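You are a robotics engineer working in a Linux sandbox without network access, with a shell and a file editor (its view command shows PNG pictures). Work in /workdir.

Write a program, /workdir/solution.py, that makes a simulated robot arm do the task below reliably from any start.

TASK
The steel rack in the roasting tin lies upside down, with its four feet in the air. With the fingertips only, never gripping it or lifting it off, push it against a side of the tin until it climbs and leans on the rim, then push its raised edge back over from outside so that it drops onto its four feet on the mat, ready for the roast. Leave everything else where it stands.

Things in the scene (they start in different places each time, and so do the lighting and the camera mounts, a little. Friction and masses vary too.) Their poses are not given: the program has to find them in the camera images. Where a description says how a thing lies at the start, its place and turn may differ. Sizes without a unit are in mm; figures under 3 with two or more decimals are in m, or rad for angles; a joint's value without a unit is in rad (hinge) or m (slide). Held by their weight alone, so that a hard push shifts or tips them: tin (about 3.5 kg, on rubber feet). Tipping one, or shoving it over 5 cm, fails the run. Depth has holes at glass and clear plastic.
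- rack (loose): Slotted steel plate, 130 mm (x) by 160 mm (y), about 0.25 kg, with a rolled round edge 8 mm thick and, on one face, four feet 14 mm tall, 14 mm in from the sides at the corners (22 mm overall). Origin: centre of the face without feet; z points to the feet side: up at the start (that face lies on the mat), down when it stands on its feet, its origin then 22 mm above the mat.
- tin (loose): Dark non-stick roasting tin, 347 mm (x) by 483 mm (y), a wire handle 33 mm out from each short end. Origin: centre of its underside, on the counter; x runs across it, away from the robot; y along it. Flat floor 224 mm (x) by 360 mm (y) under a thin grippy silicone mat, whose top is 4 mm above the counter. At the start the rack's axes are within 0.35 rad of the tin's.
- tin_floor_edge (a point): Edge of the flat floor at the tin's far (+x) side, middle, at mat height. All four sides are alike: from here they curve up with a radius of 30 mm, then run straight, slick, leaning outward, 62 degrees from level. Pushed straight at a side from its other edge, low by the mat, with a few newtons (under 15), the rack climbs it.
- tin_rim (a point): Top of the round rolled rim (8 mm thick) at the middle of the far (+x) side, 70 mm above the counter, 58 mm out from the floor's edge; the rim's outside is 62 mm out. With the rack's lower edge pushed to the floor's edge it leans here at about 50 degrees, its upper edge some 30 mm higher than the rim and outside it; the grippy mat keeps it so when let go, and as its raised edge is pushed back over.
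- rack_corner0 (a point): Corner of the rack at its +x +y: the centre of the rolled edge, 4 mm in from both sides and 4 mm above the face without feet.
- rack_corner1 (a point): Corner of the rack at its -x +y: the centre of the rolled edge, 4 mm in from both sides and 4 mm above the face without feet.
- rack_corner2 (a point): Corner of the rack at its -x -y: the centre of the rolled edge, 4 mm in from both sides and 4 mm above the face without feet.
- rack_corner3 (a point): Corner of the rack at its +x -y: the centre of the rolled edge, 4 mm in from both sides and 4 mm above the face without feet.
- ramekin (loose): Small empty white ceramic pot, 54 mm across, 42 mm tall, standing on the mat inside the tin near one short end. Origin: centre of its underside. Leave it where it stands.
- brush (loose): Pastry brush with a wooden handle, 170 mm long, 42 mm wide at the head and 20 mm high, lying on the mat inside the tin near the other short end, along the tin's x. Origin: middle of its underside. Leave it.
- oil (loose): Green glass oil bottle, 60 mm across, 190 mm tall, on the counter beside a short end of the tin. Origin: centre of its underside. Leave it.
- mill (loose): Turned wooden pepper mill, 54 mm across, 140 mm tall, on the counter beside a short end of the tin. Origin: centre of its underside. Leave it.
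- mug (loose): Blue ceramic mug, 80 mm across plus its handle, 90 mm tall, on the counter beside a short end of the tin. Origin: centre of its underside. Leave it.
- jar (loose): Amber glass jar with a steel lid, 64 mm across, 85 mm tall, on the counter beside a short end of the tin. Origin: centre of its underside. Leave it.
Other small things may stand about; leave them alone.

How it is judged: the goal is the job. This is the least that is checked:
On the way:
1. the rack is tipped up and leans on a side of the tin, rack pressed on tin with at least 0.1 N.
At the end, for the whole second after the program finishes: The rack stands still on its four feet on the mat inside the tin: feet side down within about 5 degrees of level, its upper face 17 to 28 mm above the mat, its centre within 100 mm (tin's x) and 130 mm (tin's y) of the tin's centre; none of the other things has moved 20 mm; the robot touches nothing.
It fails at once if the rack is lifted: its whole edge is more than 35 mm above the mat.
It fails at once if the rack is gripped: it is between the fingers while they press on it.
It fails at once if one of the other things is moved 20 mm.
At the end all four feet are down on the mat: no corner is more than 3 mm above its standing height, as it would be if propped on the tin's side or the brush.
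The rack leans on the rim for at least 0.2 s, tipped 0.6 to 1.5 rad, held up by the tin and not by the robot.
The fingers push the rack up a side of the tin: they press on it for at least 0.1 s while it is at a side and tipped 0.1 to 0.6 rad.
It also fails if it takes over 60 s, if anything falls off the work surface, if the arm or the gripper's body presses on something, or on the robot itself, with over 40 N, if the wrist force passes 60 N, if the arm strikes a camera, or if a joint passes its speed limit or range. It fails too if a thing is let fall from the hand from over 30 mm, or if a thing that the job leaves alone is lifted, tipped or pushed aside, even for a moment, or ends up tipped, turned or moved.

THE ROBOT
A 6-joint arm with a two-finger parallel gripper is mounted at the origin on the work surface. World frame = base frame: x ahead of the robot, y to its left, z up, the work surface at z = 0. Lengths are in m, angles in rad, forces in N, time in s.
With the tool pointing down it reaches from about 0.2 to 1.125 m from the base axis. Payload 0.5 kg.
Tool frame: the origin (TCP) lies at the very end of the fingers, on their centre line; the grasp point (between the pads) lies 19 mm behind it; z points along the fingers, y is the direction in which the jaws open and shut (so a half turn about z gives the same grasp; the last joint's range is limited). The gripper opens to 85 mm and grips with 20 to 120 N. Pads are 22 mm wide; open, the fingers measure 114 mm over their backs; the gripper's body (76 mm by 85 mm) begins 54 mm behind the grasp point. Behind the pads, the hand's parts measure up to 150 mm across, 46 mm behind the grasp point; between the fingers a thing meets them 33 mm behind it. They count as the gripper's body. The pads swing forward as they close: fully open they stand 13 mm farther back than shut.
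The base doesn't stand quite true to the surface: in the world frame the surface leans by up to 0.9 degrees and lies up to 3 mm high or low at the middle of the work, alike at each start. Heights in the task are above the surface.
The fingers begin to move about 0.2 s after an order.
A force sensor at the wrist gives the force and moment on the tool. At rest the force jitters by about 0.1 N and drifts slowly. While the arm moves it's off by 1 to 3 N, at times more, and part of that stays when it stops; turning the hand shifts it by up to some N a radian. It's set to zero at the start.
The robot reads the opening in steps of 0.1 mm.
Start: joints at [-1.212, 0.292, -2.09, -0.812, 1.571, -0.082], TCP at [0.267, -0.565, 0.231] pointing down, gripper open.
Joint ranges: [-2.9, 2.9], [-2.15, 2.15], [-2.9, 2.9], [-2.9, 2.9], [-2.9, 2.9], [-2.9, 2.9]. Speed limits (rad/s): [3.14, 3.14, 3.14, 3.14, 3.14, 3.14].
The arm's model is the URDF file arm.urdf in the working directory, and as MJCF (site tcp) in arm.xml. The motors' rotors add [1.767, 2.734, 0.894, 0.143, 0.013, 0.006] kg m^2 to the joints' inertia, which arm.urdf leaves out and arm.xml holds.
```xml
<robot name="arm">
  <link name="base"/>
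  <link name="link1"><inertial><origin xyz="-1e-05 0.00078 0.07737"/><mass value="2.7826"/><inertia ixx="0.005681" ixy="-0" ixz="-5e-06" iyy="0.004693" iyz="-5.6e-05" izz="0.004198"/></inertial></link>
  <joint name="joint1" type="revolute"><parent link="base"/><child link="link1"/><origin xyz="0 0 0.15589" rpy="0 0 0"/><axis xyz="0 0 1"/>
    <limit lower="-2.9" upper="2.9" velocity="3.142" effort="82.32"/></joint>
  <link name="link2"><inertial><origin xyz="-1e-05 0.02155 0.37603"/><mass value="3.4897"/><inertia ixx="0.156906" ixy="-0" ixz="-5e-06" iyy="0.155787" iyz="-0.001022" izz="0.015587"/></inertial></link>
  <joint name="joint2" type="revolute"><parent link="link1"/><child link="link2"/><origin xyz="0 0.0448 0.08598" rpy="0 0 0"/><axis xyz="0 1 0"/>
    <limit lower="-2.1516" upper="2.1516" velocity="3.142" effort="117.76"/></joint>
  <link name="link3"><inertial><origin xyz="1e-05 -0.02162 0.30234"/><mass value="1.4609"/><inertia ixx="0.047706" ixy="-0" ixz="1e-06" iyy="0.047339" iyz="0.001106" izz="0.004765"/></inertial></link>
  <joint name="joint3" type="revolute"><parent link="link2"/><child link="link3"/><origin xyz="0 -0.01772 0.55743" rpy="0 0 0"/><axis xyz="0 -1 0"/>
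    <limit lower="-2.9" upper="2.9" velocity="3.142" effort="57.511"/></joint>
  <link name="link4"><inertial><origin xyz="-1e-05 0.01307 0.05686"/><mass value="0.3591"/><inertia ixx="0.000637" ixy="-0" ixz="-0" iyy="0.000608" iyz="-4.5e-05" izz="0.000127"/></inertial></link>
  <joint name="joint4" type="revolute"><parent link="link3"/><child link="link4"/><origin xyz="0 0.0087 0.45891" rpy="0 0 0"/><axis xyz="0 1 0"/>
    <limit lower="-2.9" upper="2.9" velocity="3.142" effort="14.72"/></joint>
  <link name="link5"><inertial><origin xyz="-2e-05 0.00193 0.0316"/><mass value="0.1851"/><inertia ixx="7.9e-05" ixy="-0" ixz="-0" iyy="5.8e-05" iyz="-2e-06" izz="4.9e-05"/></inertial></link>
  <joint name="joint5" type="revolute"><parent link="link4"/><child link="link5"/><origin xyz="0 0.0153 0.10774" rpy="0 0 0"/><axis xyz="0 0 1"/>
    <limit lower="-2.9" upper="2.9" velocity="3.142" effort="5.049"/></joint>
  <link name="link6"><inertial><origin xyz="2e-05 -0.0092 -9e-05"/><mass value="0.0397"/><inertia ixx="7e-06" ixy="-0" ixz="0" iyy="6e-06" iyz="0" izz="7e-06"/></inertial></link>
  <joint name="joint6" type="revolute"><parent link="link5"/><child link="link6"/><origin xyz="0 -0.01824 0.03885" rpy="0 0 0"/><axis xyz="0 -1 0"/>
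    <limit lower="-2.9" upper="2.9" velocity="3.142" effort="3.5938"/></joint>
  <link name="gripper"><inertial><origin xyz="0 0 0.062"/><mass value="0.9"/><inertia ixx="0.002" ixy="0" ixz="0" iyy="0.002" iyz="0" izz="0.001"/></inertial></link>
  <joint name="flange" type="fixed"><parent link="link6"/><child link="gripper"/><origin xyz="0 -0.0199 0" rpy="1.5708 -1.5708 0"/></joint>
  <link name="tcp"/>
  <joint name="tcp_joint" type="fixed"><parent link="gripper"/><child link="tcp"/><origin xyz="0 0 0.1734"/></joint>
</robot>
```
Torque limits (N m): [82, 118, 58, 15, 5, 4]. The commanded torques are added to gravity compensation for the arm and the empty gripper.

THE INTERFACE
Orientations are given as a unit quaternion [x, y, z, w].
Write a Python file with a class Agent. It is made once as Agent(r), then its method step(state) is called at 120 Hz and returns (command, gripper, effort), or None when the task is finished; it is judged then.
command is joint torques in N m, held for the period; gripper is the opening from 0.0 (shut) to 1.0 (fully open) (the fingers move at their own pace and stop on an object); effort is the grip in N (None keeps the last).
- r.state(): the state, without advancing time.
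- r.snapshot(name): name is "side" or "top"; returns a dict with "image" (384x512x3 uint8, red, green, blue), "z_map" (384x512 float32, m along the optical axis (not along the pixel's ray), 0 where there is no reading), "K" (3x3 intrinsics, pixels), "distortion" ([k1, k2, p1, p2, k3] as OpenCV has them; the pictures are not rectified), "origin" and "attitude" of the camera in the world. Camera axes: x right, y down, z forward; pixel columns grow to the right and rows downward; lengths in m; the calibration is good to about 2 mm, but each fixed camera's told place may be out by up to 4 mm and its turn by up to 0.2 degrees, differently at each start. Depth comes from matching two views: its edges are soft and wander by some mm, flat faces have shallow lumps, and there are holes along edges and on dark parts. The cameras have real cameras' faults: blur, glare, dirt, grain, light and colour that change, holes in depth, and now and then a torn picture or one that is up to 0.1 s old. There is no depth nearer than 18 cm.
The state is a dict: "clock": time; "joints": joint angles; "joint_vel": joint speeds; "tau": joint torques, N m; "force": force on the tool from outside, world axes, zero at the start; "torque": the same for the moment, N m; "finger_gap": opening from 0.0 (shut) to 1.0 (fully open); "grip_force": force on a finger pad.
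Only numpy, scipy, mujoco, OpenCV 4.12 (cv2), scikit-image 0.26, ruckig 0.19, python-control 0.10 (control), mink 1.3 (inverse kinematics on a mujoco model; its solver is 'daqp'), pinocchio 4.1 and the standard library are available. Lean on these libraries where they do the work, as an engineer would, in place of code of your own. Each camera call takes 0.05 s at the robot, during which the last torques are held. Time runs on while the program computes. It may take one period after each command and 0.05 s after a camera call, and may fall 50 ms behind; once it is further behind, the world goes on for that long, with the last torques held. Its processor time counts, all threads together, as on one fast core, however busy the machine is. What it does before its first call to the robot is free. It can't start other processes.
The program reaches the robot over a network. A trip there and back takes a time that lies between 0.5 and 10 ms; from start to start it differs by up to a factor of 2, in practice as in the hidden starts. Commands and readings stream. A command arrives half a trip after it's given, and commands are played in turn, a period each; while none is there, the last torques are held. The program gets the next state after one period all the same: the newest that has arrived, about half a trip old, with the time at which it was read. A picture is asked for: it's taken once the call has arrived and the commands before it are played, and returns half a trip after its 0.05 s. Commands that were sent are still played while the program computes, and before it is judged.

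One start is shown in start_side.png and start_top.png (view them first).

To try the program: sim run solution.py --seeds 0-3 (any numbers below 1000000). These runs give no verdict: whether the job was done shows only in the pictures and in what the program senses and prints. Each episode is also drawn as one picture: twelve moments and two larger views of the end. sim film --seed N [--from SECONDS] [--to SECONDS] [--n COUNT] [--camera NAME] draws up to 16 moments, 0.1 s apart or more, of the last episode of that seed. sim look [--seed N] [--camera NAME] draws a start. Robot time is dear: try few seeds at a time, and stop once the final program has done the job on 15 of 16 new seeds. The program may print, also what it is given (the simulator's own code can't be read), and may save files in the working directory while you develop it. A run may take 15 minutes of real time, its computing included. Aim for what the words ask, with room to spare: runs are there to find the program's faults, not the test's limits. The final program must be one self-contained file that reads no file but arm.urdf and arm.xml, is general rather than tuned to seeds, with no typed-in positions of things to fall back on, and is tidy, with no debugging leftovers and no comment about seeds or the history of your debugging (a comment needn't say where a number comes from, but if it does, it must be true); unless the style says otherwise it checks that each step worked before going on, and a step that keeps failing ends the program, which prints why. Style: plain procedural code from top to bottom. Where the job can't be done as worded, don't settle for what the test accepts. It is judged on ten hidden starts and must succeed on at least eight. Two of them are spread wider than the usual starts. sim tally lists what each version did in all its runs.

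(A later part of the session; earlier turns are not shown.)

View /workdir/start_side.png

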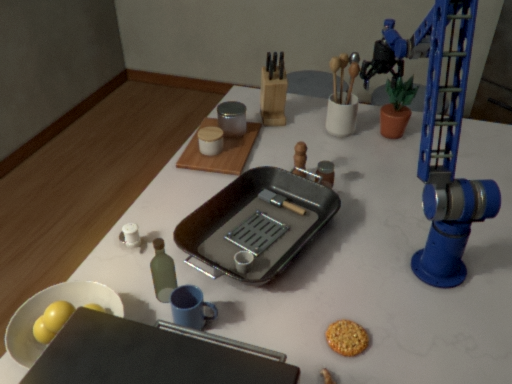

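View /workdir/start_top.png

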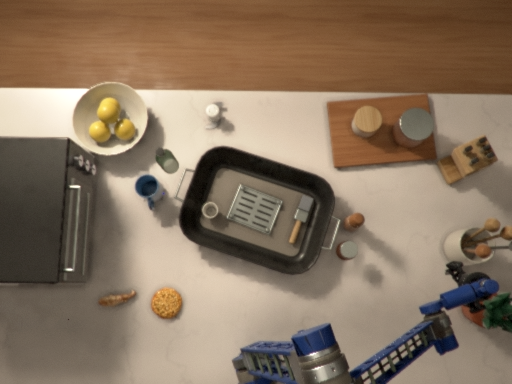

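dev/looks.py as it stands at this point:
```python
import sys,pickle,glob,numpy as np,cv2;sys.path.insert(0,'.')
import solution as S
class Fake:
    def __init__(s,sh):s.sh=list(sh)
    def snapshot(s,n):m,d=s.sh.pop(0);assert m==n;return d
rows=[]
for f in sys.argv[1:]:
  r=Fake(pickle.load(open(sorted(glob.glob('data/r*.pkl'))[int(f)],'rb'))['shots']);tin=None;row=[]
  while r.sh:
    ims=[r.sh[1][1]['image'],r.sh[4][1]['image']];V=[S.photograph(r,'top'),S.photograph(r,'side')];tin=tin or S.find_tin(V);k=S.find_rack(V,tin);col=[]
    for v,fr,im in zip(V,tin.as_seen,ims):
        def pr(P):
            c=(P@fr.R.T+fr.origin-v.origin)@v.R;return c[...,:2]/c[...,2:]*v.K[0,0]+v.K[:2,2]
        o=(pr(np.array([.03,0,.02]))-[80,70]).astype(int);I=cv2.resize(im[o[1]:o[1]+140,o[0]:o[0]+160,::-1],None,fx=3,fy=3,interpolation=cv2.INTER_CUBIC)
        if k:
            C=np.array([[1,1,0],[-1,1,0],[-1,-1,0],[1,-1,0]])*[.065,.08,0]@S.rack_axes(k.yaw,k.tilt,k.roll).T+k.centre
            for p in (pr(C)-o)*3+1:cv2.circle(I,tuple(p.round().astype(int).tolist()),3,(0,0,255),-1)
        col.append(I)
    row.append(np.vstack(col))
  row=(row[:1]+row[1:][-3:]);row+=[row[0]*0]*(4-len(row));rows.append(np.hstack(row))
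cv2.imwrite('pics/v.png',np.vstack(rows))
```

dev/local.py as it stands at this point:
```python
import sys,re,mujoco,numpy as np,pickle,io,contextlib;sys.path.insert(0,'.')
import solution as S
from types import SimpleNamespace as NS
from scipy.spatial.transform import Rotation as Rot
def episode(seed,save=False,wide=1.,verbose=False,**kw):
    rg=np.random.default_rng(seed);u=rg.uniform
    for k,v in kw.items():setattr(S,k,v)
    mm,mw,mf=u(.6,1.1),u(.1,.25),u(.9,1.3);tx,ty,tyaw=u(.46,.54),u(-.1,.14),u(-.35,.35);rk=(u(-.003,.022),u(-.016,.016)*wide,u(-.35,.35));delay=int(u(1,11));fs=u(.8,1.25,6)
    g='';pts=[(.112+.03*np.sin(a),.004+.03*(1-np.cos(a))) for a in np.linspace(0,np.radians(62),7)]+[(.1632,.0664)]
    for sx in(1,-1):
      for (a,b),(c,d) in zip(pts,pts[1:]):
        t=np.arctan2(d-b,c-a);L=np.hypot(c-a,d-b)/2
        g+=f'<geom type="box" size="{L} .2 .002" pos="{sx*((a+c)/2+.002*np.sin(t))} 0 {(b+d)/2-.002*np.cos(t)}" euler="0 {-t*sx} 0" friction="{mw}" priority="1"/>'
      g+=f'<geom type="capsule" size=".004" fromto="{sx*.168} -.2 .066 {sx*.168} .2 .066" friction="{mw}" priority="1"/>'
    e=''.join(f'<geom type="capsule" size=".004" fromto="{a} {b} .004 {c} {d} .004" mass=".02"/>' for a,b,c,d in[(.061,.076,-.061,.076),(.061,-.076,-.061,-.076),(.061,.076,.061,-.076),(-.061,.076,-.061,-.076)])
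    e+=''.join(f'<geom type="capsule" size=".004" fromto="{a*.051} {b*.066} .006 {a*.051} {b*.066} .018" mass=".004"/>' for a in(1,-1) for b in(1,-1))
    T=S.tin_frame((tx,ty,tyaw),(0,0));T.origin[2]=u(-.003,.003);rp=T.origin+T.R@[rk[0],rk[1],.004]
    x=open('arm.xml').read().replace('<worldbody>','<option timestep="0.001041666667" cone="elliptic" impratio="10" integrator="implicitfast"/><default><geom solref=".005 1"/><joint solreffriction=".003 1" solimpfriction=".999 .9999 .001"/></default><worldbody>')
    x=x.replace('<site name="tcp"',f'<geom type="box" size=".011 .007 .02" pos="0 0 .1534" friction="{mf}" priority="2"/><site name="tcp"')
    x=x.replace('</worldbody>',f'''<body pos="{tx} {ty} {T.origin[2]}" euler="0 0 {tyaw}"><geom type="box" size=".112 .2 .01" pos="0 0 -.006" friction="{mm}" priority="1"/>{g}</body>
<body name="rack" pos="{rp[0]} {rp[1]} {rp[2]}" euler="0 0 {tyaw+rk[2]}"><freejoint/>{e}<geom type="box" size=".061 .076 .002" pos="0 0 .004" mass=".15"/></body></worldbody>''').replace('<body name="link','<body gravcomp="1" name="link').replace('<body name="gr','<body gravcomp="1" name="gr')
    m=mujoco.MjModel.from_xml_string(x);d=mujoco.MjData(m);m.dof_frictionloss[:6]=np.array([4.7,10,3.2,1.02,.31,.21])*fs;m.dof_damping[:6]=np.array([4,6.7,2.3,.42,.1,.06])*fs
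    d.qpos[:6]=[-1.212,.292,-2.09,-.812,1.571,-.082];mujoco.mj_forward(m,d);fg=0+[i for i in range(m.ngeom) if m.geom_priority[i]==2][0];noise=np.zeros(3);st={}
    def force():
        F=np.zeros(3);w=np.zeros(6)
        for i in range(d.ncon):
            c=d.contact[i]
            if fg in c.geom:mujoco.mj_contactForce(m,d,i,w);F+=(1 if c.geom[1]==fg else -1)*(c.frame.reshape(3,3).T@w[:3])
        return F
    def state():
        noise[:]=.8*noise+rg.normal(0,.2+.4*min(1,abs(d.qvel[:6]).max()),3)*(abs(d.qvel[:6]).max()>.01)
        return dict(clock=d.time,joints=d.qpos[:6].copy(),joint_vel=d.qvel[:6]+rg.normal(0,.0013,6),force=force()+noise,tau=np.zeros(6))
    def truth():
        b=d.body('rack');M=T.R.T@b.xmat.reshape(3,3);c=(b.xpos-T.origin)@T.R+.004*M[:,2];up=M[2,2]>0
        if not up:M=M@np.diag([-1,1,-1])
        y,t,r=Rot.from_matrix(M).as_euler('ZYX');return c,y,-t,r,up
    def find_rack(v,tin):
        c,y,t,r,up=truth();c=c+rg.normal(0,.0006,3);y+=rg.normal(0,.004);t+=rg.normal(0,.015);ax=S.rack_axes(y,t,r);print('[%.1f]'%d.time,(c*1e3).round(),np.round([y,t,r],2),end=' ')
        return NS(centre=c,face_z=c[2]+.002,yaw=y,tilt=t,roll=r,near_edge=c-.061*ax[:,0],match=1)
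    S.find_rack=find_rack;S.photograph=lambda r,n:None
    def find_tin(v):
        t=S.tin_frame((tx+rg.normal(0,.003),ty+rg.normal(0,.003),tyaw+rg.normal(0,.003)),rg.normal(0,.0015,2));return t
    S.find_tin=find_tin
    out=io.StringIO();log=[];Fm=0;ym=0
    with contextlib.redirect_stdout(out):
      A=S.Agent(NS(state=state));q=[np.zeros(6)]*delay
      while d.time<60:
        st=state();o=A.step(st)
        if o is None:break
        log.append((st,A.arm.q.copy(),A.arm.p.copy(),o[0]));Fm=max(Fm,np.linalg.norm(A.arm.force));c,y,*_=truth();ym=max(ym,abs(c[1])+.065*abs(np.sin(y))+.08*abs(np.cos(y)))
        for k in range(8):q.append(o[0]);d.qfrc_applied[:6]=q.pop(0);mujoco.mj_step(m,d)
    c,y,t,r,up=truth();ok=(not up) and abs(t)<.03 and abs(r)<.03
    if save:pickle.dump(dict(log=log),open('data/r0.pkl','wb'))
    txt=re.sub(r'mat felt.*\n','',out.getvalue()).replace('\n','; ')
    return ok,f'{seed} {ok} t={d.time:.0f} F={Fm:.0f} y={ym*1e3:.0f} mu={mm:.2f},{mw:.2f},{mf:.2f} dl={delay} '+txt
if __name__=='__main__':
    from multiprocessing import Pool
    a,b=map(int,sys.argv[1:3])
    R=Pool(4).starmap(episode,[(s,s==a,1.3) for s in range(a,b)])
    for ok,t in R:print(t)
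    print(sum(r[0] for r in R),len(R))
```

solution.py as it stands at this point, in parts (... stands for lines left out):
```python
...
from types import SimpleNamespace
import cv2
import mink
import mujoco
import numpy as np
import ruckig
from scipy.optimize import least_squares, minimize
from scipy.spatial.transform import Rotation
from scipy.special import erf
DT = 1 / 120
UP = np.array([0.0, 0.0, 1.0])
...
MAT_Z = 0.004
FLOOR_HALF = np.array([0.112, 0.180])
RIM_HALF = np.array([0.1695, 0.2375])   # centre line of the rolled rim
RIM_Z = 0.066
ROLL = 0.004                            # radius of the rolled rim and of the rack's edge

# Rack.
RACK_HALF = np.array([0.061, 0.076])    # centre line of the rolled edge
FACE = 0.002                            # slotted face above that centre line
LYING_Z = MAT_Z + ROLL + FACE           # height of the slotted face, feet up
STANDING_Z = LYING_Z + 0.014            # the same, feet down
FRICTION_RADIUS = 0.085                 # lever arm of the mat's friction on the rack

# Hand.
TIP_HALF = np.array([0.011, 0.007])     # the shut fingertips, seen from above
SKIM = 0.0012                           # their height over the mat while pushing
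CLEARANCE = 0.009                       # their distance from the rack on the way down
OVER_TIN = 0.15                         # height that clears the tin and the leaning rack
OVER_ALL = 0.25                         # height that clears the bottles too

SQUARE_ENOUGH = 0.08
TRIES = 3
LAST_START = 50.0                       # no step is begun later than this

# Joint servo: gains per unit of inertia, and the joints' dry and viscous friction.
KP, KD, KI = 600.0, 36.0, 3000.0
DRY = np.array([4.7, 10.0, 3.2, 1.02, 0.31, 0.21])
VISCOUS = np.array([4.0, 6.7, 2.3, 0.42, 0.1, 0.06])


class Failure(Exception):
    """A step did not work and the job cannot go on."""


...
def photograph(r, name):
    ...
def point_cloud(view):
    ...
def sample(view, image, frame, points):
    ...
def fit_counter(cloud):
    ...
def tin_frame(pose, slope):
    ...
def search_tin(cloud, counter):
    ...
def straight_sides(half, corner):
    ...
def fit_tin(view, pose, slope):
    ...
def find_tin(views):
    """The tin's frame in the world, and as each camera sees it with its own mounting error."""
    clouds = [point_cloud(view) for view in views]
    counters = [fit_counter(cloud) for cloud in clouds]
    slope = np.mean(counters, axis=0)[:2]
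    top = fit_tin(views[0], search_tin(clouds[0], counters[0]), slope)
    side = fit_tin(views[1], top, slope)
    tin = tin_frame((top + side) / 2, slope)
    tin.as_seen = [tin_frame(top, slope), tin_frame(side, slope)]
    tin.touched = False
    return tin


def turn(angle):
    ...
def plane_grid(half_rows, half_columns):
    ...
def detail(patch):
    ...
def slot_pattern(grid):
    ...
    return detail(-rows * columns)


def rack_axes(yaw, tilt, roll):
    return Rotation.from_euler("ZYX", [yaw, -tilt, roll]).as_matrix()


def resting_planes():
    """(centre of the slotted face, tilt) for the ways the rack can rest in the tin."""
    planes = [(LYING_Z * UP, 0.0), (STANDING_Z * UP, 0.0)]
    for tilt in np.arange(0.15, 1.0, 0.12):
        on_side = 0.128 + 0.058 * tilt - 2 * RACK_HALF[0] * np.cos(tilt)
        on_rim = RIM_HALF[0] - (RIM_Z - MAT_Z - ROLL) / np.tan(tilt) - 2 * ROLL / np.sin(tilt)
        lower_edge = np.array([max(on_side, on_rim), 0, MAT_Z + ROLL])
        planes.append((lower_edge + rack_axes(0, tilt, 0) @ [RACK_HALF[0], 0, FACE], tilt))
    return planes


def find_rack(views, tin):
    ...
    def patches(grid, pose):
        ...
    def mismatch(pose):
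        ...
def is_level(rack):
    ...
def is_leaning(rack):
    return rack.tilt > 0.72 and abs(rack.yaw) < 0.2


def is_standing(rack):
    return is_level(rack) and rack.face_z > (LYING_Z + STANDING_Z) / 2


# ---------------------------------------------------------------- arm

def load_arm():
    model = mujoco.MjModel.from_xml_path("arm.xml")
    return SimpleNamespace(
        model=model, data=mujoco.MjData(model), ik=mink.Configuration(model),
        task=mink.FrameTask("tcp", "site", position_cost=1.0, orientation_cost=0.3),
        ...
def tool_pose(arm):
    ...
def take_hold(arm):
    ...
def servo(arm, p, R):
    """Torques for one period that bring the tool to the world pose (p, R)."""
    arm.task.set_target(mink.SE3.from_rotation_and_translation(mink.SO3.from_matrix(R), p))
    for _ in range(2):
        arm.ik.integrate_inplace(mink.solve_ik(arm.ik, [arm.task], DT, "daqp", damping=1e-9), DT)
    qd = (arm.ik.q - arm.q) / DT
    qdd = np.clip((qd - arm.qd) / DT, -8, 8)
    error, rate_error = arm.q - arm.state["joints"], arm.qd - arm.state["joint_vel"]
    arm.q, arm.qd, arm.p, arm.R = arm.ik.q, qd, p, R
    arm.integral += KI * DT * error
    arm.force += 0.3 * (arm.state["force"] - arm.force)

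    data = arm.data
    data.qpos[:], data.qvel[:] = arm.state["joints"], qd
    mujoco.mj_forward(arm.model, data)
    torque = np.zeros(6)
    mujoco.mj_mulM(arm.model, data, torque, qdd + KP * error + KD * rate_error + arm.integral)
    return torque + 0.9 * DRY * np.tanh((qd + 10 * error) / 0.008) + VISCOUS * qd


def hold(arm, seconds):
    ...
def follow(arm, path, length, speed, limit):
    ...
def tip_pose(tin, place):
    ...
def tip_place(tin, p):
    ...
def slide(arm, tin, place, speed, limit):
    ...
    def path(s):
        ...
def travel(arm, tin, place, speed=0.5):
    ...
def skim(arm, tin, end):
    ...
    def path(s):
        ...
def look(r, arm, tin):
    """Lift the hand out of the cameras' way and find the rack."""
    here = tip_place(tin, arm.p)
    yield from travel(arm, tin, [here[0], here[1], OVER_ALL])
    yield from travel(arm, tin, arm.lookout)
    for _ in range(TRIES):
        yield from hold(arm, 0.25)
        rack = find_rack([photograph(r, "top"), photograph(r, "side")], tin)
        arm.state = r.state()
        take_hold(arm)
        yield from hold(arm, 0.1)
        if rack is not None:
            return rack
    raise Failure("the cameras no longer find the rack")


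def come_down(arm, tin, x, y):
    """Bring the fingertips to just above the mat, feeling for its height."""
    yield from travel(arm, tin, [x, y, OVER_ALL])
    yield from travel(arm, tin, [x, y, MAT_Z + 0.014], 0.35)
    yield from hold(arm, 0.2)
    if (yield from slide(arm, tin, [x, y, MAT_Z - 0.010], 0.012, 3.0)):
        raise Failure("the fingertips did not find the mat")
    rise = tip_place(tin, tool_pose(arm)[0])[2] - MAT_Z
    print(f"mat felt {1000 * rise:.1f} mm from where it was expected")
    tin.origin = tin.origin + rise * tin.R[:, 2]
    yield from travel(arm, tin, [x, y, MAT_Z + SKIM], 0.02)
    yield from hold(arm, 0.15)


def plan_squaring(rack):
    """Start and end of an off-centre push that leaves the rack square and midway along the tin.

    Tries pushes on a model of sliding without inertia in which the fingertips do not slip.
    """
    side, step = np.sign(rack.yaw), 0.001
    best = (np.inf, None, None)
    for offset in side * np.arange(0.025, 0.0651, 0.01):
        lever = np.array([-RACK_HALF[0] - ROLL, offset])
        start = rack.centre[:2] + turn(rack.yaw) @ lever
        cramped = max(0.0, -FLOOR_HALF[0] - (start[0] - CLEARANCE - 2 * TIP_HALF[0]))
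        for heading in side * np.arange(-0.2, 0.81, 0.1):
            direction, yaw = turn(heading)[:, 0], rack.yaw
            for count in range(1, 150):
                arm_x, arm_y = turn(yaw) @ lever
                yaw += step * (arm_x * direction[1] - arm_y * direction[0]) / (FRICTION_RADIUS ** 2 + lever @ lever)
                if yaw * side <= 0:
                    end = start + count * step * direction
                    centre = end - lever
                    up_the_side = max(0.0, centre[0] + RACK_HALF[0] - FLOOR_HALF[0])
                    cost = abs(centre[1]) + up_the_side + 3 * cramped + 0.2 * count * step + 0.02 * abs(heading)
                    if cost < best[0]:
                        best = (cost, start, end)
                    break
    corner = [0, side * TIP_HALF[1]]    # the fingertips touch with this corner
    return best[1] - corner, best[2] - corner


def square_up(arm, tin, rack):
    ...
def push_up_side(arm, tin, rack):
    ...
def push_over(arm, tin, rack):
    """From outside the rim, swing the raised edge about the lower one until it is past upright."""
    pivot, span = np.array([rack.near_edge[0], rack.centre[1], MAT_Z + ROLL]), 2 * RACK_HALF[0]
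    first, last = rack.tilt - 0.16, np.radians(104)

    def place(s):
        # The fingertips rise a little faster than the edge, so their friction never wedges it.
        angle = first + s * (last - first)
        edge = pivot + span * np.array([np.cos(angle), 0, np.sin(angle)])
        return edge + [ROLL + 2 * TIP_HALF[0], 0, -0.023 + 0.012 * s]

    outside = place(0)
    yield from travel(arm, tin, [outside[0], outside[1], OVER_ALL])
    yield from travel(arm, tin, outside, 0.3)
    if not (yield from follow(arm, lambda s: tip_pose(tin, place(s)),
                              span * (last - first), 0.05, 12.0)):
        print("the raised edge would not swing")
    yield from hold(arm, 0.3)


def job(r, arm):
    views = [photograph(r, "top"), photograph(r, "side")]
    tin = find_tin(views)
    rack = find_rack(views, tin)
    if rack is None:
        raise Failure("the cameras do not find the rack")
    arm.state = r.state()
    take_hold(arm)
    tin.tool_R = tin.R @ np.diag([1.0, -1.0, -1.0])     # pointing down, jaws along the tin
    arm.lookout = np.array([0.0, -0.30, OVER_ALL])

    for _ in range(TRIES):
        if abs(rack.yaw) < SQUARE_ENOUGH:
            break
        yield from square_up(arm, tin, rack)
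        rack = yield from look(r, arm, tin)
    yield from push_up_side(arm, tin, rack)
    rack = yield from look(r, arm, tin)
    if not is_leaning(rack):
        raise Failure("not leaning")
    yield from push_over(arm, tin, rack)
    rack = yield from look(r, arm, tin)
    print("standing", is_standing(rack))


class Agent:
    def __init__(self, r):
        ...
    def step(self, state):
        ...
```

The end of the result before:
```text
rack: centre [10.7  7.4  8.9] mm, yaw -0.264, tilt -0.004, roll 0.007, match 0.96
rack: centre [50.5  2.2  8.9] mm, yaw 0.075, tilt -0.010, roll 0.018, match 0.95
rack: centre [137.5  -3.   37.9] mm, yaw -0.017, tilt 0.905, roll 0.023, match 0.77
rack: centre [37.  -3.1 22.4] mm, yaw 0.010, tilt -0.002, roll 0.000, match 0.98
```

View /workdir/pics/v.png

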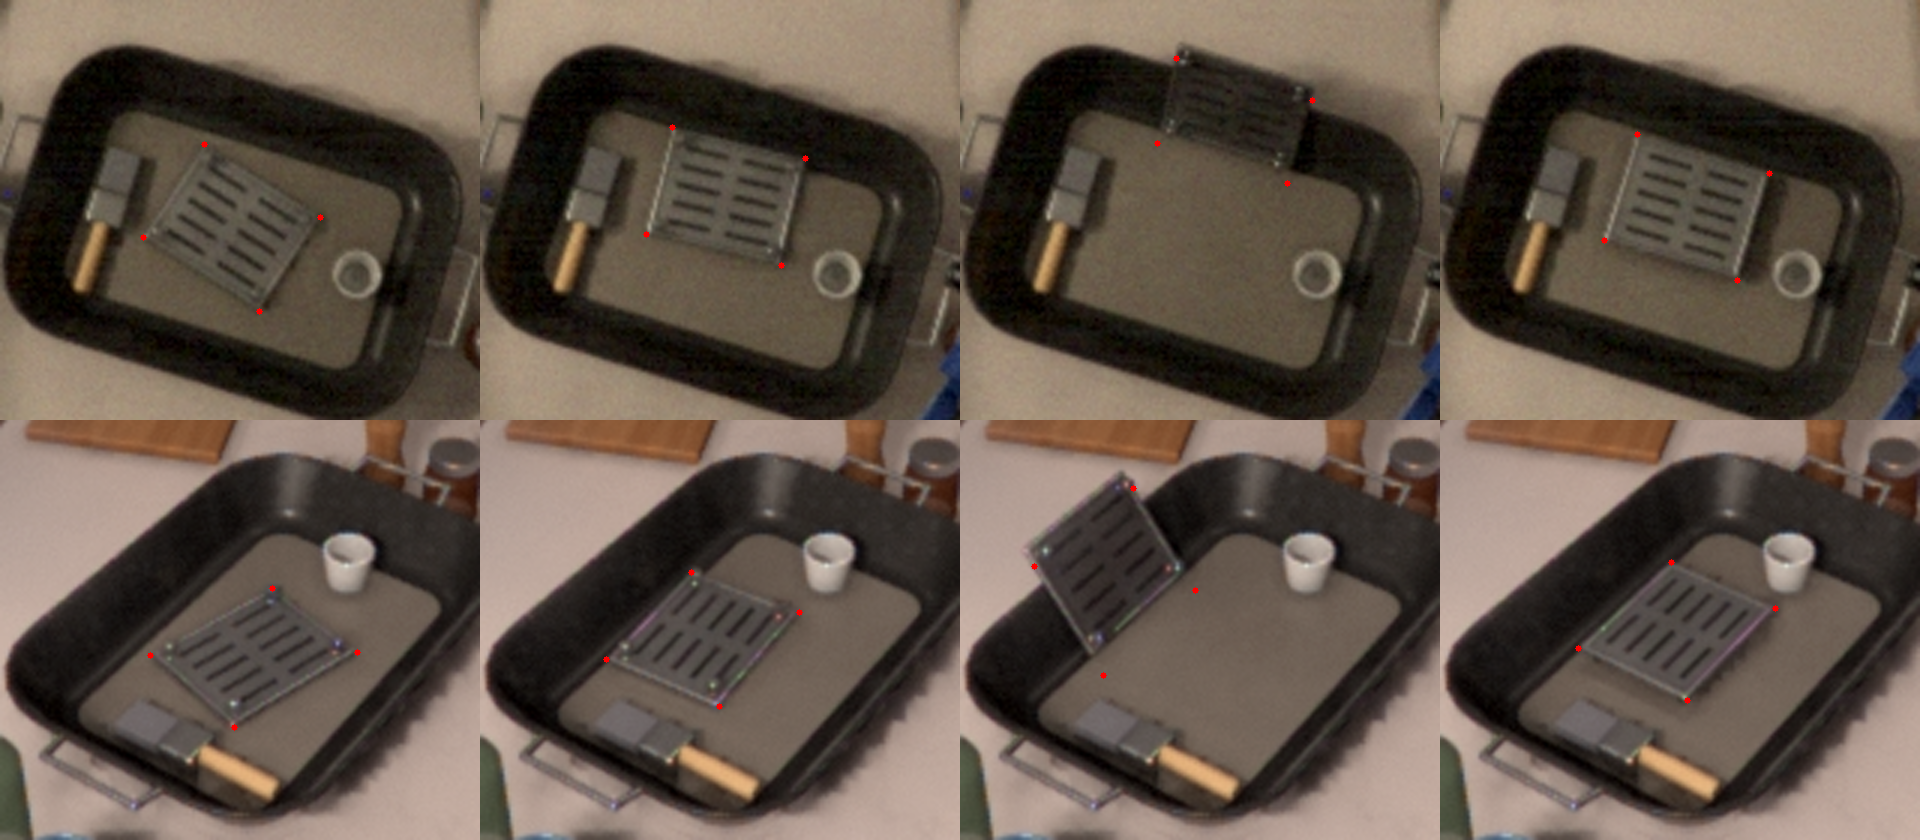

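```bash
cd /workdir; python - <<'E'
s=open('solution.py').read()
def rep(a,b):
    global s
    assert s.count(a)==1,a
    s=s.replace(a,b)
a=s.index('def resting_planes(');b=s.index('# ---------------------------------------------------------------- arm')
s=s[:a]+'''def resting_poses():
    """Rough poses (x, y, z, yaw, tilt, roll) of the slotted face for the ways the rack can rest."""
    poses = [[0, 0, z, yaw, 0, 0] for z in (LYING_Z, STANDING_Z) for yaw in np.arange(-0.7, 0.71, 0.1)]
    for tilt in np.arange(0.1, 1.0, 0.06):
        on_side = 0.128 + 0.058 * tilt - 2 * RACK_HALF[0] * np.cos(tilt)
        on_rim = RIM_HALF[0] - (RIM_Z - EDGE_Z) / np.tan(tilt) - 2 * ROLL / np.sin(tilt)
        centre = [max(on_side, on_rim), 0, EDGE_Z] + rack_axes(0, tilt, 0) @ [RACK_HALF[0], 0, FACE]
        poses += [[*centre, yaw, tilt, 0] for yaw in (-0.2, -0.1, 0, 0.1, 0.2)]
    return np.array(poses)


def find_rack(views, tin):
    """The rack's pose, from its slots in both cameras at once; None if they are not seen."""
    face = plane_grid(27, 33)
    pattern = slot_pattern(face)
    # A tilted rack has its lower edge on the mat, so it is sought within half a slot pitch.
    level_area, tilted_area = plane_grid(62, 68), plane_grid(31, 60)

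    def patches(grid, pose):
        points = grid @ rack_axes(*pose[3:]).T + pose[:3]
        return [detail(sample(view, view.log, frame, points)) for view, frame in zip(views, tin.as_seen)]

    def mismatch(pose):
        return 1 - np.mean([(patch * pattern).sum() for patch in patches(face, pose)])

    guesses = []
    for pose in resting_poses():
        area = tilted_area if pose[4] else level_area
        top, side = (cv2.matchTemplate(patch, pattern, cv2.TM_CCOEFF_NORMED) for patch in patches(area, pose))
        score = top + cv2.dilate(side, np.ones((3, 3)))
        i, j = np.unravel_index(score.argmax(), score.shape)
        pose[:3] += rack_axes(*pose[3:]) @ (area[i, j] - face[0, 0])
        guesses.append((score[i, j], pose))
    guesses.sort(key=lambda guess: -guess[0])
    spread = np.vstack([np.zeros(6), np.diag([0.002, 0.002, 0.002, 0.04, 0.04, 0.04])])
    fits = [minimize(mismatch, pose, method="Nelder-Mead",
                     options=dict(initial_simplex=pose + spread, xatol=1e-3, fatol=1e-4, maxfev=250))
            for _, pose in guesses[:3]]
    fit = min(fits, key=lambda f: f.fun)
    if fit.fun > 0.55:
        return None
    yaw, tilt, roll = fit.x[3:]
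    axes = rack_axes(yaw, tilt, roll)
    centre = fit.x[:3] - FACE * axes[:, 2]
    print(f"rack: centre {np.round(1000 * centre, 1)} mm, yaw {yaw:.3f}, tilt {tilt:.3f}, "
          f"roll {roll:.3f}, match {1 - fit.fun:.2f}")
    return SimpleNamespace(centre=centre, yaw=yaw, tilt=tilt, roll=roll,
                           near_edge=centre - RACK_HALF[0] * axes[:, 0])


def feet_down(rack):
    """Only its feet can hold the rack's whole edge well clear of the mat."""
    lowest = rack.centre[2] - RACK_HALF @ abs(np.sin([rack.tilt, rack.roll]))
    return abs(rack.tilt) < 0.3 and lowest > EDGE_Z + FEET / 2


def stands_on_mat(rack):
    feet_reach = abs(rack.centre[:2]) + abs(turn(rack.yaw)) @ (RACK_HALF - 0.010)
    return np.hypot(rack.tilt, rack.roll) < 0.06 and (feet_reach < FLOOR_HALF + 0.008).all()


'''+s[b:]
rep('''LYING_Z = MAT_Z + ROLL + FACE           # height of the slotted face, feet up
STANDING_Z = LYING_Z + 0.014            # the same, feet down
''','''FEET = 0.014
EDGE_Z = MAT_Z + ROLL                   # height of that centre line where it lies on the mat
LYING_Z = EDGE_Z + FACE                 # height of the slotted face, feet up
STANDING_Z = LYING_Z + FEET             # the same, feet down
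''')
rep('''OVER_TIN = 0.15                         # height that clears the tin and the leaning rack
OVER_ALL = 0.25                         # height that clears the bottles too

SQUARE_ENOUGH = 0.08
TRIES = 3
LAST_START = 50.0                       # no step is begun later than this
''','''OVER_ALL = 0.25                         # height that clears the leaning rack and the bottles
LOOKOUT = (0.0, -0.30, OVER_ALL)        # where the arm hides the rack from neither camera

SQUARE_ENOUGH = 0.08                    # turned further, the rack may slew when pushed up the side
LEANING = 0.72                          # tilt at which the raised edge is outside the rim
TRIES = 3
LAST_START = 50.0                       # no push is begun later than this
''')
rep("    tin.touched = False\n","    tin.tool_R = tin.R @ np.diag([1.0, -1.0, -1.0])     # pointing down, jaws along the tin\n    tin.height_doubt = 0.010                            # until the mat has been felt\n")
rep("arm.lookout)","LOOKOUT)")
a=s.index('def come_down(');b=s.index('def plan_squaring')
s=s[:a]+'''def come_down(arm, tin, x, y):
    """Bring the fingertips to just above the mat behind the rack, feeling for the mat's height."""
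    yield from travel(arm, tin, [x, y, OVER_ALL])
    for _ in range(TRIES):
        yield from travel(arm, tin, [x, y, EDGE_Z + tin.height_doubt], 0.35)
        yield from hold(arm, 0.2)
        if (yield from slide(arm, tin, [x, y, MAT_Z - 0.010], 0.012, 3.0)):
            raise Failure("the fingertips did not find the mat")
        rise = tip_place(tin, tool_pose(arm)[0])[2] - MAT_Z
        if rise < 0.0055:
            print(f"mat felt {1000 * rise:.1f} mm above where it was expected")
            tin.origin, tin.height_doubt = tin.origin + rise * tin.R[:, 2], 0.006
            yield from travel(arm, tin, [x, y, MAT_Z + SKIM], 0.02)
            yield from hold(arm, 0.15)
            return
        x -= 0.004      # they met the rack's edge: try further back
    raise Failure("the fingertips keep meeting something above the mat")


'''+s[b:]
rep("rack.centre[1], MAT_Z + ROLL]), 2","rack.centre[1], EDGE_Z]), 2")
a=s.index('    tin.tool_R = tin.R @ np.diag([1.0, -1.0, -1.0])     # pointing down, jaws along the tin\n    arm.look');b=s.index('class Agent')
s=s[:a]+'''
    done = []
    while not feet_down(rack):
        if abs(rack.yaw) > 0.7:
            raise Failure("the rack has slewed too far to be pushed safely")
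        if rack.tilt > LEANING:
            push = push_over
        elif rack.tilt < 0.25 and abs(rack.yaw) > SQUARE_ENOUGH:
            push = square_up
        else:
            push = push_up_side
        if done.count(push) == TRIES:
            raise Failure(f"{push.__name__} did not work in {TRIES} tries")
        if arm.state["clock"] > LAST_START:
            raise Failure(f"no time is left for {push.__name__}")
        yield from push(arm, tin, rack)
        done.append(push)
        rack = yield from look(r, arm, tin)

    if not stands_on_mat(rack):
        raise Failure("the rack is feet down but not level on the mat")
    print("the rack stands on its feet")


'''+s[b:]
rep("    return torque + 0.9","""    jacobian = np.zeros((3, 6))
    mujoco.mj_jacSite(arm.model, data, jacobian, None, data.site("tcp").id)
    torque -= BRACE * jacobian[:2].T @ arm.force[:2]
    return torque + 0.9""")
rep("VISCOUS = np","BRACE = 0.0\nVISCOUS = np")
open('solution.py','w').write(s)
s=open('dev/local.py').read()
rep("rg.normal(0,.0015,2));return t","rg.normal(0,.0015,2));t.tool_R=t.R@np.diag([1.,-1,-1]);t.height_doubt=.01;return t")
rep('friction="{mf}" priority="2"','friction="{mf}" solref=".015 1" priority="2"')
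rep("u(.6,1.1)","u(.6,1.0)")
rep("force=force()+noise","force=Ff+noise")
rep("st={}","st={};Ff=np.zeros(3)")
rep("mujoco.mj_step(m,d)","mujoco.mj_step(m,d);Ff[:]+=.15*(force()-Ff)")
rep("episode,[(s,s==a,1.3)","ep,[(s,s==a,1.3)")
rep("if __name__","def ep(*a):return episode(*a,**eval('dict(%s)'%','.join(sys.argv[3:])))\nif __name__")
open('dev/local.py','w').write(s)
E
export OMP_NUM_THREADS=1; python dev/looks.py -1; for b in 0 0.7; do python dev/local.py 0 16 BRACE=$b | cut -c1-330; done
```

```text
rack: centre [10.7  7.4  8.9] mm, yaw -0.264, tilt -0.004, roll 0.007, match 0.96
rack: centre [50.5  2.2  8.9] mm, yaw 0.075, tilt -0.010, roll 0.018, match 0.95
rack: centre [151.3  -3.7  54.7] mm, yaw -0.011, tilt 0.903, roll 0.025, match 0.84
rack: centre [37.  -3.1 22.4] mm, yaw 0.009, tilt -0.000, roll -0.000, match 0.98
0 True t=20 F=13 y=102 mu=0.85,0.14,0.92 dl=10 [0.0] [12.  9.  8.] [0.03 0.01 0.  ] [12.0] [148.  10.  55.] [0.   0.85 0.  ] [20.1] [28.  9. 22.] [ 0.   -0.02 -0.  ] the rack stands on its feet; 
1 True t=20 F=29 y=86 mu=0.80,0.24,0.96 dl=1 [0.0] [17. -4.  9.] [0.04 0.01 0.  ] [12.1] [148.  -6.  55.] [ 0.01  0.89 -0.  ] [20.0] [31. -5. 22.] [ 0.    0.01 -0.  ] the rack stands on its feet; 
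2 True t=35 F=15 y=108 mu=0.70,0.14,1.23 dl=7 [0.0] [  2. -18.   8.] [-0.16  0.    0.  ] squaring push [-73. -65.] [-25. -60.]; [8.7] [42. -4.  8.] [ 0.08  0.01 -0.  ] squaring push [-28.  48.] [-14.  54.]; [16.7] [53. -4.  8.] [-0.01  0.02  0.  ] [27.1] [150.  -5.  56.] [-0.   0.9 -0. ] [34.9] [32. -4. 21.] [ 0.    0.02 -0.  ] 
3 True t=28 F=29 y=104 mu=0.63,0.14,1.22 dl=2 [0.0] [  9. -14.   8.] [0.16 0.01 0.  ] squaring push [-59.  -7.] [-28.  15.]; [9.0] [43. -6.  9.] [-0.03  0.   -0.  ] [19.6] [149.  -4.  56.] [ 0.   0.9 -0. ] [27.4] [32. -4. 22.] [-0.    0.02 -0.  ] the rack stands on its feet; 
4 True t=43 F=33 y=108 mu=0.98,0.18,1.29 dl=6 [0.0] [ 17. -14.   9.] [0.26 0.02 0.  ] squaring push [-57.   5.] [-20.  37.]; [9.1] [45.  0.  8.] [ 0.02 -0.02 -0.  ] the push met too much resistance; [18.5] [110.  -1.  39.] [-0.    0.51  0.  ] the push met too much resistance; [26.6] [116.  -3.  41.] [-0.01  0.58  0.  ] the push 
5 False t=34 F=32 y=115 mu=0.92,0.22,1.11 dl=10 [0.0] [  7. -19.   8.] [-0.32 -0.01  0.  ] squaring push [-75. -53.] [-15. -78.]; [9.2] [ 46. -21.   7.] [-0.    0.01 -0.  ] the push met too much resistance; [17.7] [ 76. -20.  17.] [ 0.    0.15 -0.  ] the push met too much resistance; [26.1] [ 98. -21.  32.] [-0.    0.39  0.  ] t
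6 True t=28 F=26 y=95 mu=0.82,0.15,1.05 dl=2 [0.0] [14. -7.  8.] [ 0.13 -0.    0.  ] squaring push [-54.   3.] [-26.  18.]; [9.4] [35. -4.  8.] [ 0.01 -0.02 -0.  ] [20.1] [146.  -6.  53.] [-0.    0.82 -0.  ] [28.2] [26. -5. 22.] [ 0. -0. -0.] the rack stands on its feet; 
7 True t=44 F=29 y=105 mu=0.85,0.23,1.21 dl=5 [0.0] [-3. 13.  8.] [ 0.21 -0.01  0.  ] squaring push [-80.  56.] [-21.  56.]; [9.1] [36.  3.  9.] [-0.02  0.01 -0.  ] the push met too much resistance; [19.2] [117.   4.  42.] [ 0.    0.59 -0.  ] the push met too much resistance; [27.6] [132.   5.  47.] [0.  0.7 0. ] [36.2] [144.   
8 True t=28 F=26 y=100 mu=0.73,0.25,1.03 dl=5 [0.0] [ 7. -5.  9.] [-0.28  0.02  0.  ] squaring push [-74. -43.] [-17. -61.]; [9.5] [46. -4.  7.] [ 0.01 -0.03 -0.  ] [20.1] [148.  -4.  56.] [-0.    0.89 -0.  ] [28.0] [30. -4. 23.] [-0.    0.02 -0.  ] the rack stands on its feet; 
9 False t=35 F=31 y=114 mu=0.95,0.14,1.14 dl=5 [0.0] [18. 16.  8.] [-0.34  0.01  0.  ] squaring push [-62.  -7.] [-14. -47.]; [9.6] [55.  3.  9.] [-0.02  0.01  0.  ] the push met too much resistance; [18.6] [107.   2.  39.] [0.   0.53 0.  ] the push met too much resistance; [26.8] [118.   4.  43.] [0.   0.59 0.  ] the push met t
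10 False t=28 F=33 y=97 mu=0.98,0.13,1.23 dl=10 [0.0] [13. 14.  8.] [-0.05  0.02  0.  ] the push met too much resistance; [9.6] [44. 14.  8.] [-0.04 -0.02 -0.  ] the push met too much resistance; [19.1] [110.  15.  40.] [ 0.    0.53 -0.  ] the push met too much resistance; [27.5] [126.  15.  44.] [ 0.    0.66 -0.  ] stopped: pus
11 True t=28 F=29 y=112 mu=0.65,0.17,1.14 dl=7 [0.0] [ -1. -16.   8.] [ 0.32 -0.    0.  ] squaring push [-77.  -0.] [-31.  38.]; [9.2] [33. -5.  8.] [ 0.04 -0.01 -0.  ] [20.0] [148.  -7.  55.] [-0.    0.86  0.  ] [28.0] [27. -9. 23.] [-0.01 -0.01 -0.  ] the rack stands on its feet; 
12 True t=28 F=23 y=111 mu=0.70,0.24,0.98 dl=9 [0.0] [ 13. -16.   7.] [ 0.28 -0.    0.  ] squaring push [-59.  -7.] [-17.  28.]; [9.4] [50. -8.  7.] [ 0.03  0.02 -0.  ] [19.8] [149.  -9.  55.] [ 0.    0.87 -0.  ] [27.7] [30. -7. 23.] [ 0.    0.03 -0.  ] the rack stands on its feet; 
13 False t=35 F=32 y=116 mu=0.95,0.23,1.22 dl=10 [0.0] [ 12. -21.   8.] [0.29 0.02 0.  ] squaring push [-60. -13.] [-21.  27.]; [9.1] [42. -3.  8.] [-0.01 -0.03 -0.  ] the push met too much resistance; [17.8] [77. -5. 19.] [ 0.    0.16 -0.  ] the push met too much resistance; [26.6] [113.  -5.  40.] [-0.    0.56 -0.  ] the push 
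14 False t=27 F=33 y=100 mu=0.93,0.15,1.18 dl=6 [0.0] [16.  8.  8.] [-0.03  0.02  0.  ] the push met too much resistance; [9.5] [39. 11.  7.] [ 0.01 -0.   -0.  ] the push met too much resistance; [17.9] [62. 10. 10.] [-0.01  0.04 -0.  ] the push met too much resistance; [27.0] [114.  11.  40.] [0.   0.56 0.  ] stopped: push_up_s
15 True t=36 F=36 y=96 mu=0.88,0.22,1.04 dl=10 [0.0] [14. -6.  8.] [-0.03  0.01  0.  ] the push met too much resistance; [10.8] [106.  -8.  38.] [0.  0.5 0. ] the push met too much resistance; [19.1] [129.  -8.  45.] [ 0.    0.65 -0.  ] the push met too much resistance; [27.3] [141.  -7.  51.] [ 0.01  0.78 -0.  ] [35.4] [19. -8.
11 16
0 True t=20 F=13 y=100 mu=0.85,0.14,0.92 dl=10 [0.0] [12.  9.  8.] [0.03 0.01 0.  ] [12.0] [148.  10.  55.] [0.   0.85 0.  ] [20.1] [28. 10. 22.] [ 0.   -0.02 -0.  ] the rack stands on its feet; 
1 True t=20 F=25 y=86 mu=0.80,0.24,0.96 dl=1 [0.0] [17. -4.  9.] [0.04 0.01 0.  ] [12.1] [148.  -5.  55.] [0.01 0.88 0.  ] [20.0] [30. -6. 23.] [ 0.   -0.01 -0.  ] the rack stands on its feet; 
2 True t=35 F=16 y=108 mu=0.70,0.14,1.23 dl=7 [0.0] [  2. -18.   8.] [-0.16  0.    0.  ] squaring push [-73. -65.] [-25. -60.]; [8.7] [42. -4.  8.] [ 0.08  0.01 -0.  ] squaring push [-28.  48.] [-14.  56.]; [16.7] [54. -4.  8.] [-0.02  0.02  0.  ] [27.1] [150.  -5.  56.] [-0.    0.89 -0.  ] [34.9] [31. -5. 22.] [-0.01 -0.   -0. 
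3 True t=27 F=35 y=104 mu=0.63,0.14,1.22 dl=2 [0.0] [  9. -14.   8.] [0.16 0.01 0.  ] squaring push [-59.  -7.] [-28.  15.]; [9.0] [43. -7.  9.] [-0.03  0.   -0.  ] [19.6] [149.  -4.  56.] [0.   0.94 0.  ] [27.3] [32. -5. 21.] [-0. -0. -0.] the rack stands on its feet; 
4 False t=34 F=33 y=108 mu=0.98,0.18,1.29 dl=6 [0.0] [ 17. -14.   9.] [0.26 0.02 0.  ] squaring push [-57.   5.] [-20.  37.]; [9.1] [46. -1.  8.] [ 0.   -0.02 -0.  ] the push met too much resistance; [17.4] [63.  0. 10.] [-0.    0.03  0.  ] the push met too much resistance; [25.7] [85. -1. 23.] [0.01 0.27 0.  ] the push met too 
5 False t=35 F=34 y=115 mu=0.92,0.22,1.11 dl=10 [0.0] [  7. -19.   8.] [-0.32 -0.01  0.  ] squaring push [-75. -53.] [-15. -78.]; [9.2] [ 46. -21.   7.] [-0.01  0.01 -0.  ] the push met too much resistance; [17.6] [ 74. -21.  14.] [-0.    0.08 -0.  ] the push met too much resistance; [26.1] [100. -17.  33.] [0.   0.46 0.  ] the 
6 True t=28 F=25 y=95 mu=0.82,0.15,1.05 dl=2 [0.0] [14. -7.  8.] [ 0.13 -0.    0.  ] squaring push [-54.   3.] [-26.  18.]; [9.4] [36. -4.  8.] [ 0.02 -0.02 -0.  ] [20.1] [146.  -5.  53.] [-0.    0.82  0.  ] [28.2] [25. -4. 21.] [ 0.    0.01 -0.  ] the rack stands on its feet; 
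7 False t=35 F=33 y=105 mu=0.85,0.23,1.21 dl=5 [0.0] [-3. 13.  8.] [ 0.21 -0.01  0.  ] squaring push [-80.  56.] [-21.  56.]; [9.1] [36.  4.  7.] [-0.02 -0.01 -0.  ] the push met too much resistance; [18.8] [107.   4.  38.] [ 0.    0.55 -0.  ] the push met too much resistance; [27.1] [117.   6.  42.] [0.  0.6 0. ] the push met t
8 True t=28 F=22 y=100 mu=0.73,0.25,1.03 dl=5 [0.0] [ 7. -5.  9.] [-0.28  0.02  0.  ] squaring push [-74. -43.] [-17. -61.]; [9.5] [46. -4.  7.] [ 0.01 -0.03 -0.  ] [20.1] [148.  -4.  56.] [-0.   0.9  0. ] [28.0] [29. -3. 21.] [-0.   -0.02 -0.  ] the rack stands on its feet; 
9 False t=42 F=32 y=114 mu=0.95,0.14,1.14 dl=5 [0.0] [18. 16.  8.] [-0.34  0.01  0.  ] squaring push [-62.  -7.] [-14. -47.]; [8.6] [31. 10.  8.] [-0.2 -0.  -0. ] squaring push [-42. -14.] [-13. -38.]; [16.7] [54.  1.  9.] [-0.02  0.02  0.  ] the push met too much resistance; [25.2] [81.  3. 21.] [ 0.    0.21 -0.  ] the push met
10 False t=27 F=35 y=97 mu=0.98,0.13,1.23 dl=10 [0.0] [13. 14.  8.] [-0.05  0.02  0.  ] the push met too much resistance; [10.5] [87. 18. 26.] [ 0.01  0.29 -0.  ] the push met too much resistance; [19.0] [109.  16.  39.] [-0.    0.55  0.  ] the push met too much resistance; [27.3] [121.  15.  44.] [0.   0.62 0.  ] stopped: push_
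11 True t=28 F=28 y=112 mu=0.65,0.17,1.14 dl=7 [0.0] [ -1. -16.   8.] [ 0.32 -0.    0.  ] squaring push [-77.  -0.] [-31.  38.]; [9.2] [33. -7.  8.] [ 0.04  0.02 -0.  ] [20.0] [147.  -9.  54.] [-0.01  0.85  0.  ] [28.0] [27. -8. 23.] [ 0.   -0.01 -0.  ] the rack stands on its feet; 
12 True t=28 F=15 y=111 mu=0.70,0.24,0.98 dl=9 [0.0] [ 13. -16.   7.] [ 0.28 -0.    0.  ] squaring push [-59.  -7.] [-17.  28.]; [9.4] [50. -8.  7.] [ 0.03  0.02 -0.  ] [19.8] [148.  -8.  55.] [ 0.    0.89 -0.  ] [27.7] [31. -9. 22.] [ 0.01  0.01 -0.  ] the rack stands on its feet; 
13 False t=22 F=36 y=116 mu=0.95,0.23,1.22 dl=10 [0.0] [ 12. -21.   8.] [0.29 0.02 0.  ] squaring push [-60. -13.] [-21.  27.]; [9.1] [43. -1.  9.] [ 0.  0. -0.] the push met too much resistance; [18.6] [112.  -1.  39.] [-0.01  0.57 -0.  ] stopped: the hand met something on its way; 
14 False t=26 F=33 y=94 mu=0.93,0.15,1.18 dl=6 [0.0] [16.  8.  8.] [-0.03  0.02  0.  ] the push met too much resistance; [9.3] [36. 10.  7.] [ 0. -0. -0.] the push met too much resistance; [17.5] [54. 11.  7.] [ 0.01 -0.01 -0.  ] the push met too much resistance; [26.1] [87. 10. 25.] [-0.01  0.29 -0.  ] stopped: push_up_side did
15 False t=14 F=38 y=88 mu=0.88,0.22,1.04 dl=10 [0.0] [14. -6.  8.] [-0.03  0.01  0.  ] the push met too much resistance; [10.7] [105.  -9.  37.] [-0.    0.52  0.  ] stopped: the hand met something on its way; 
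8 16
```

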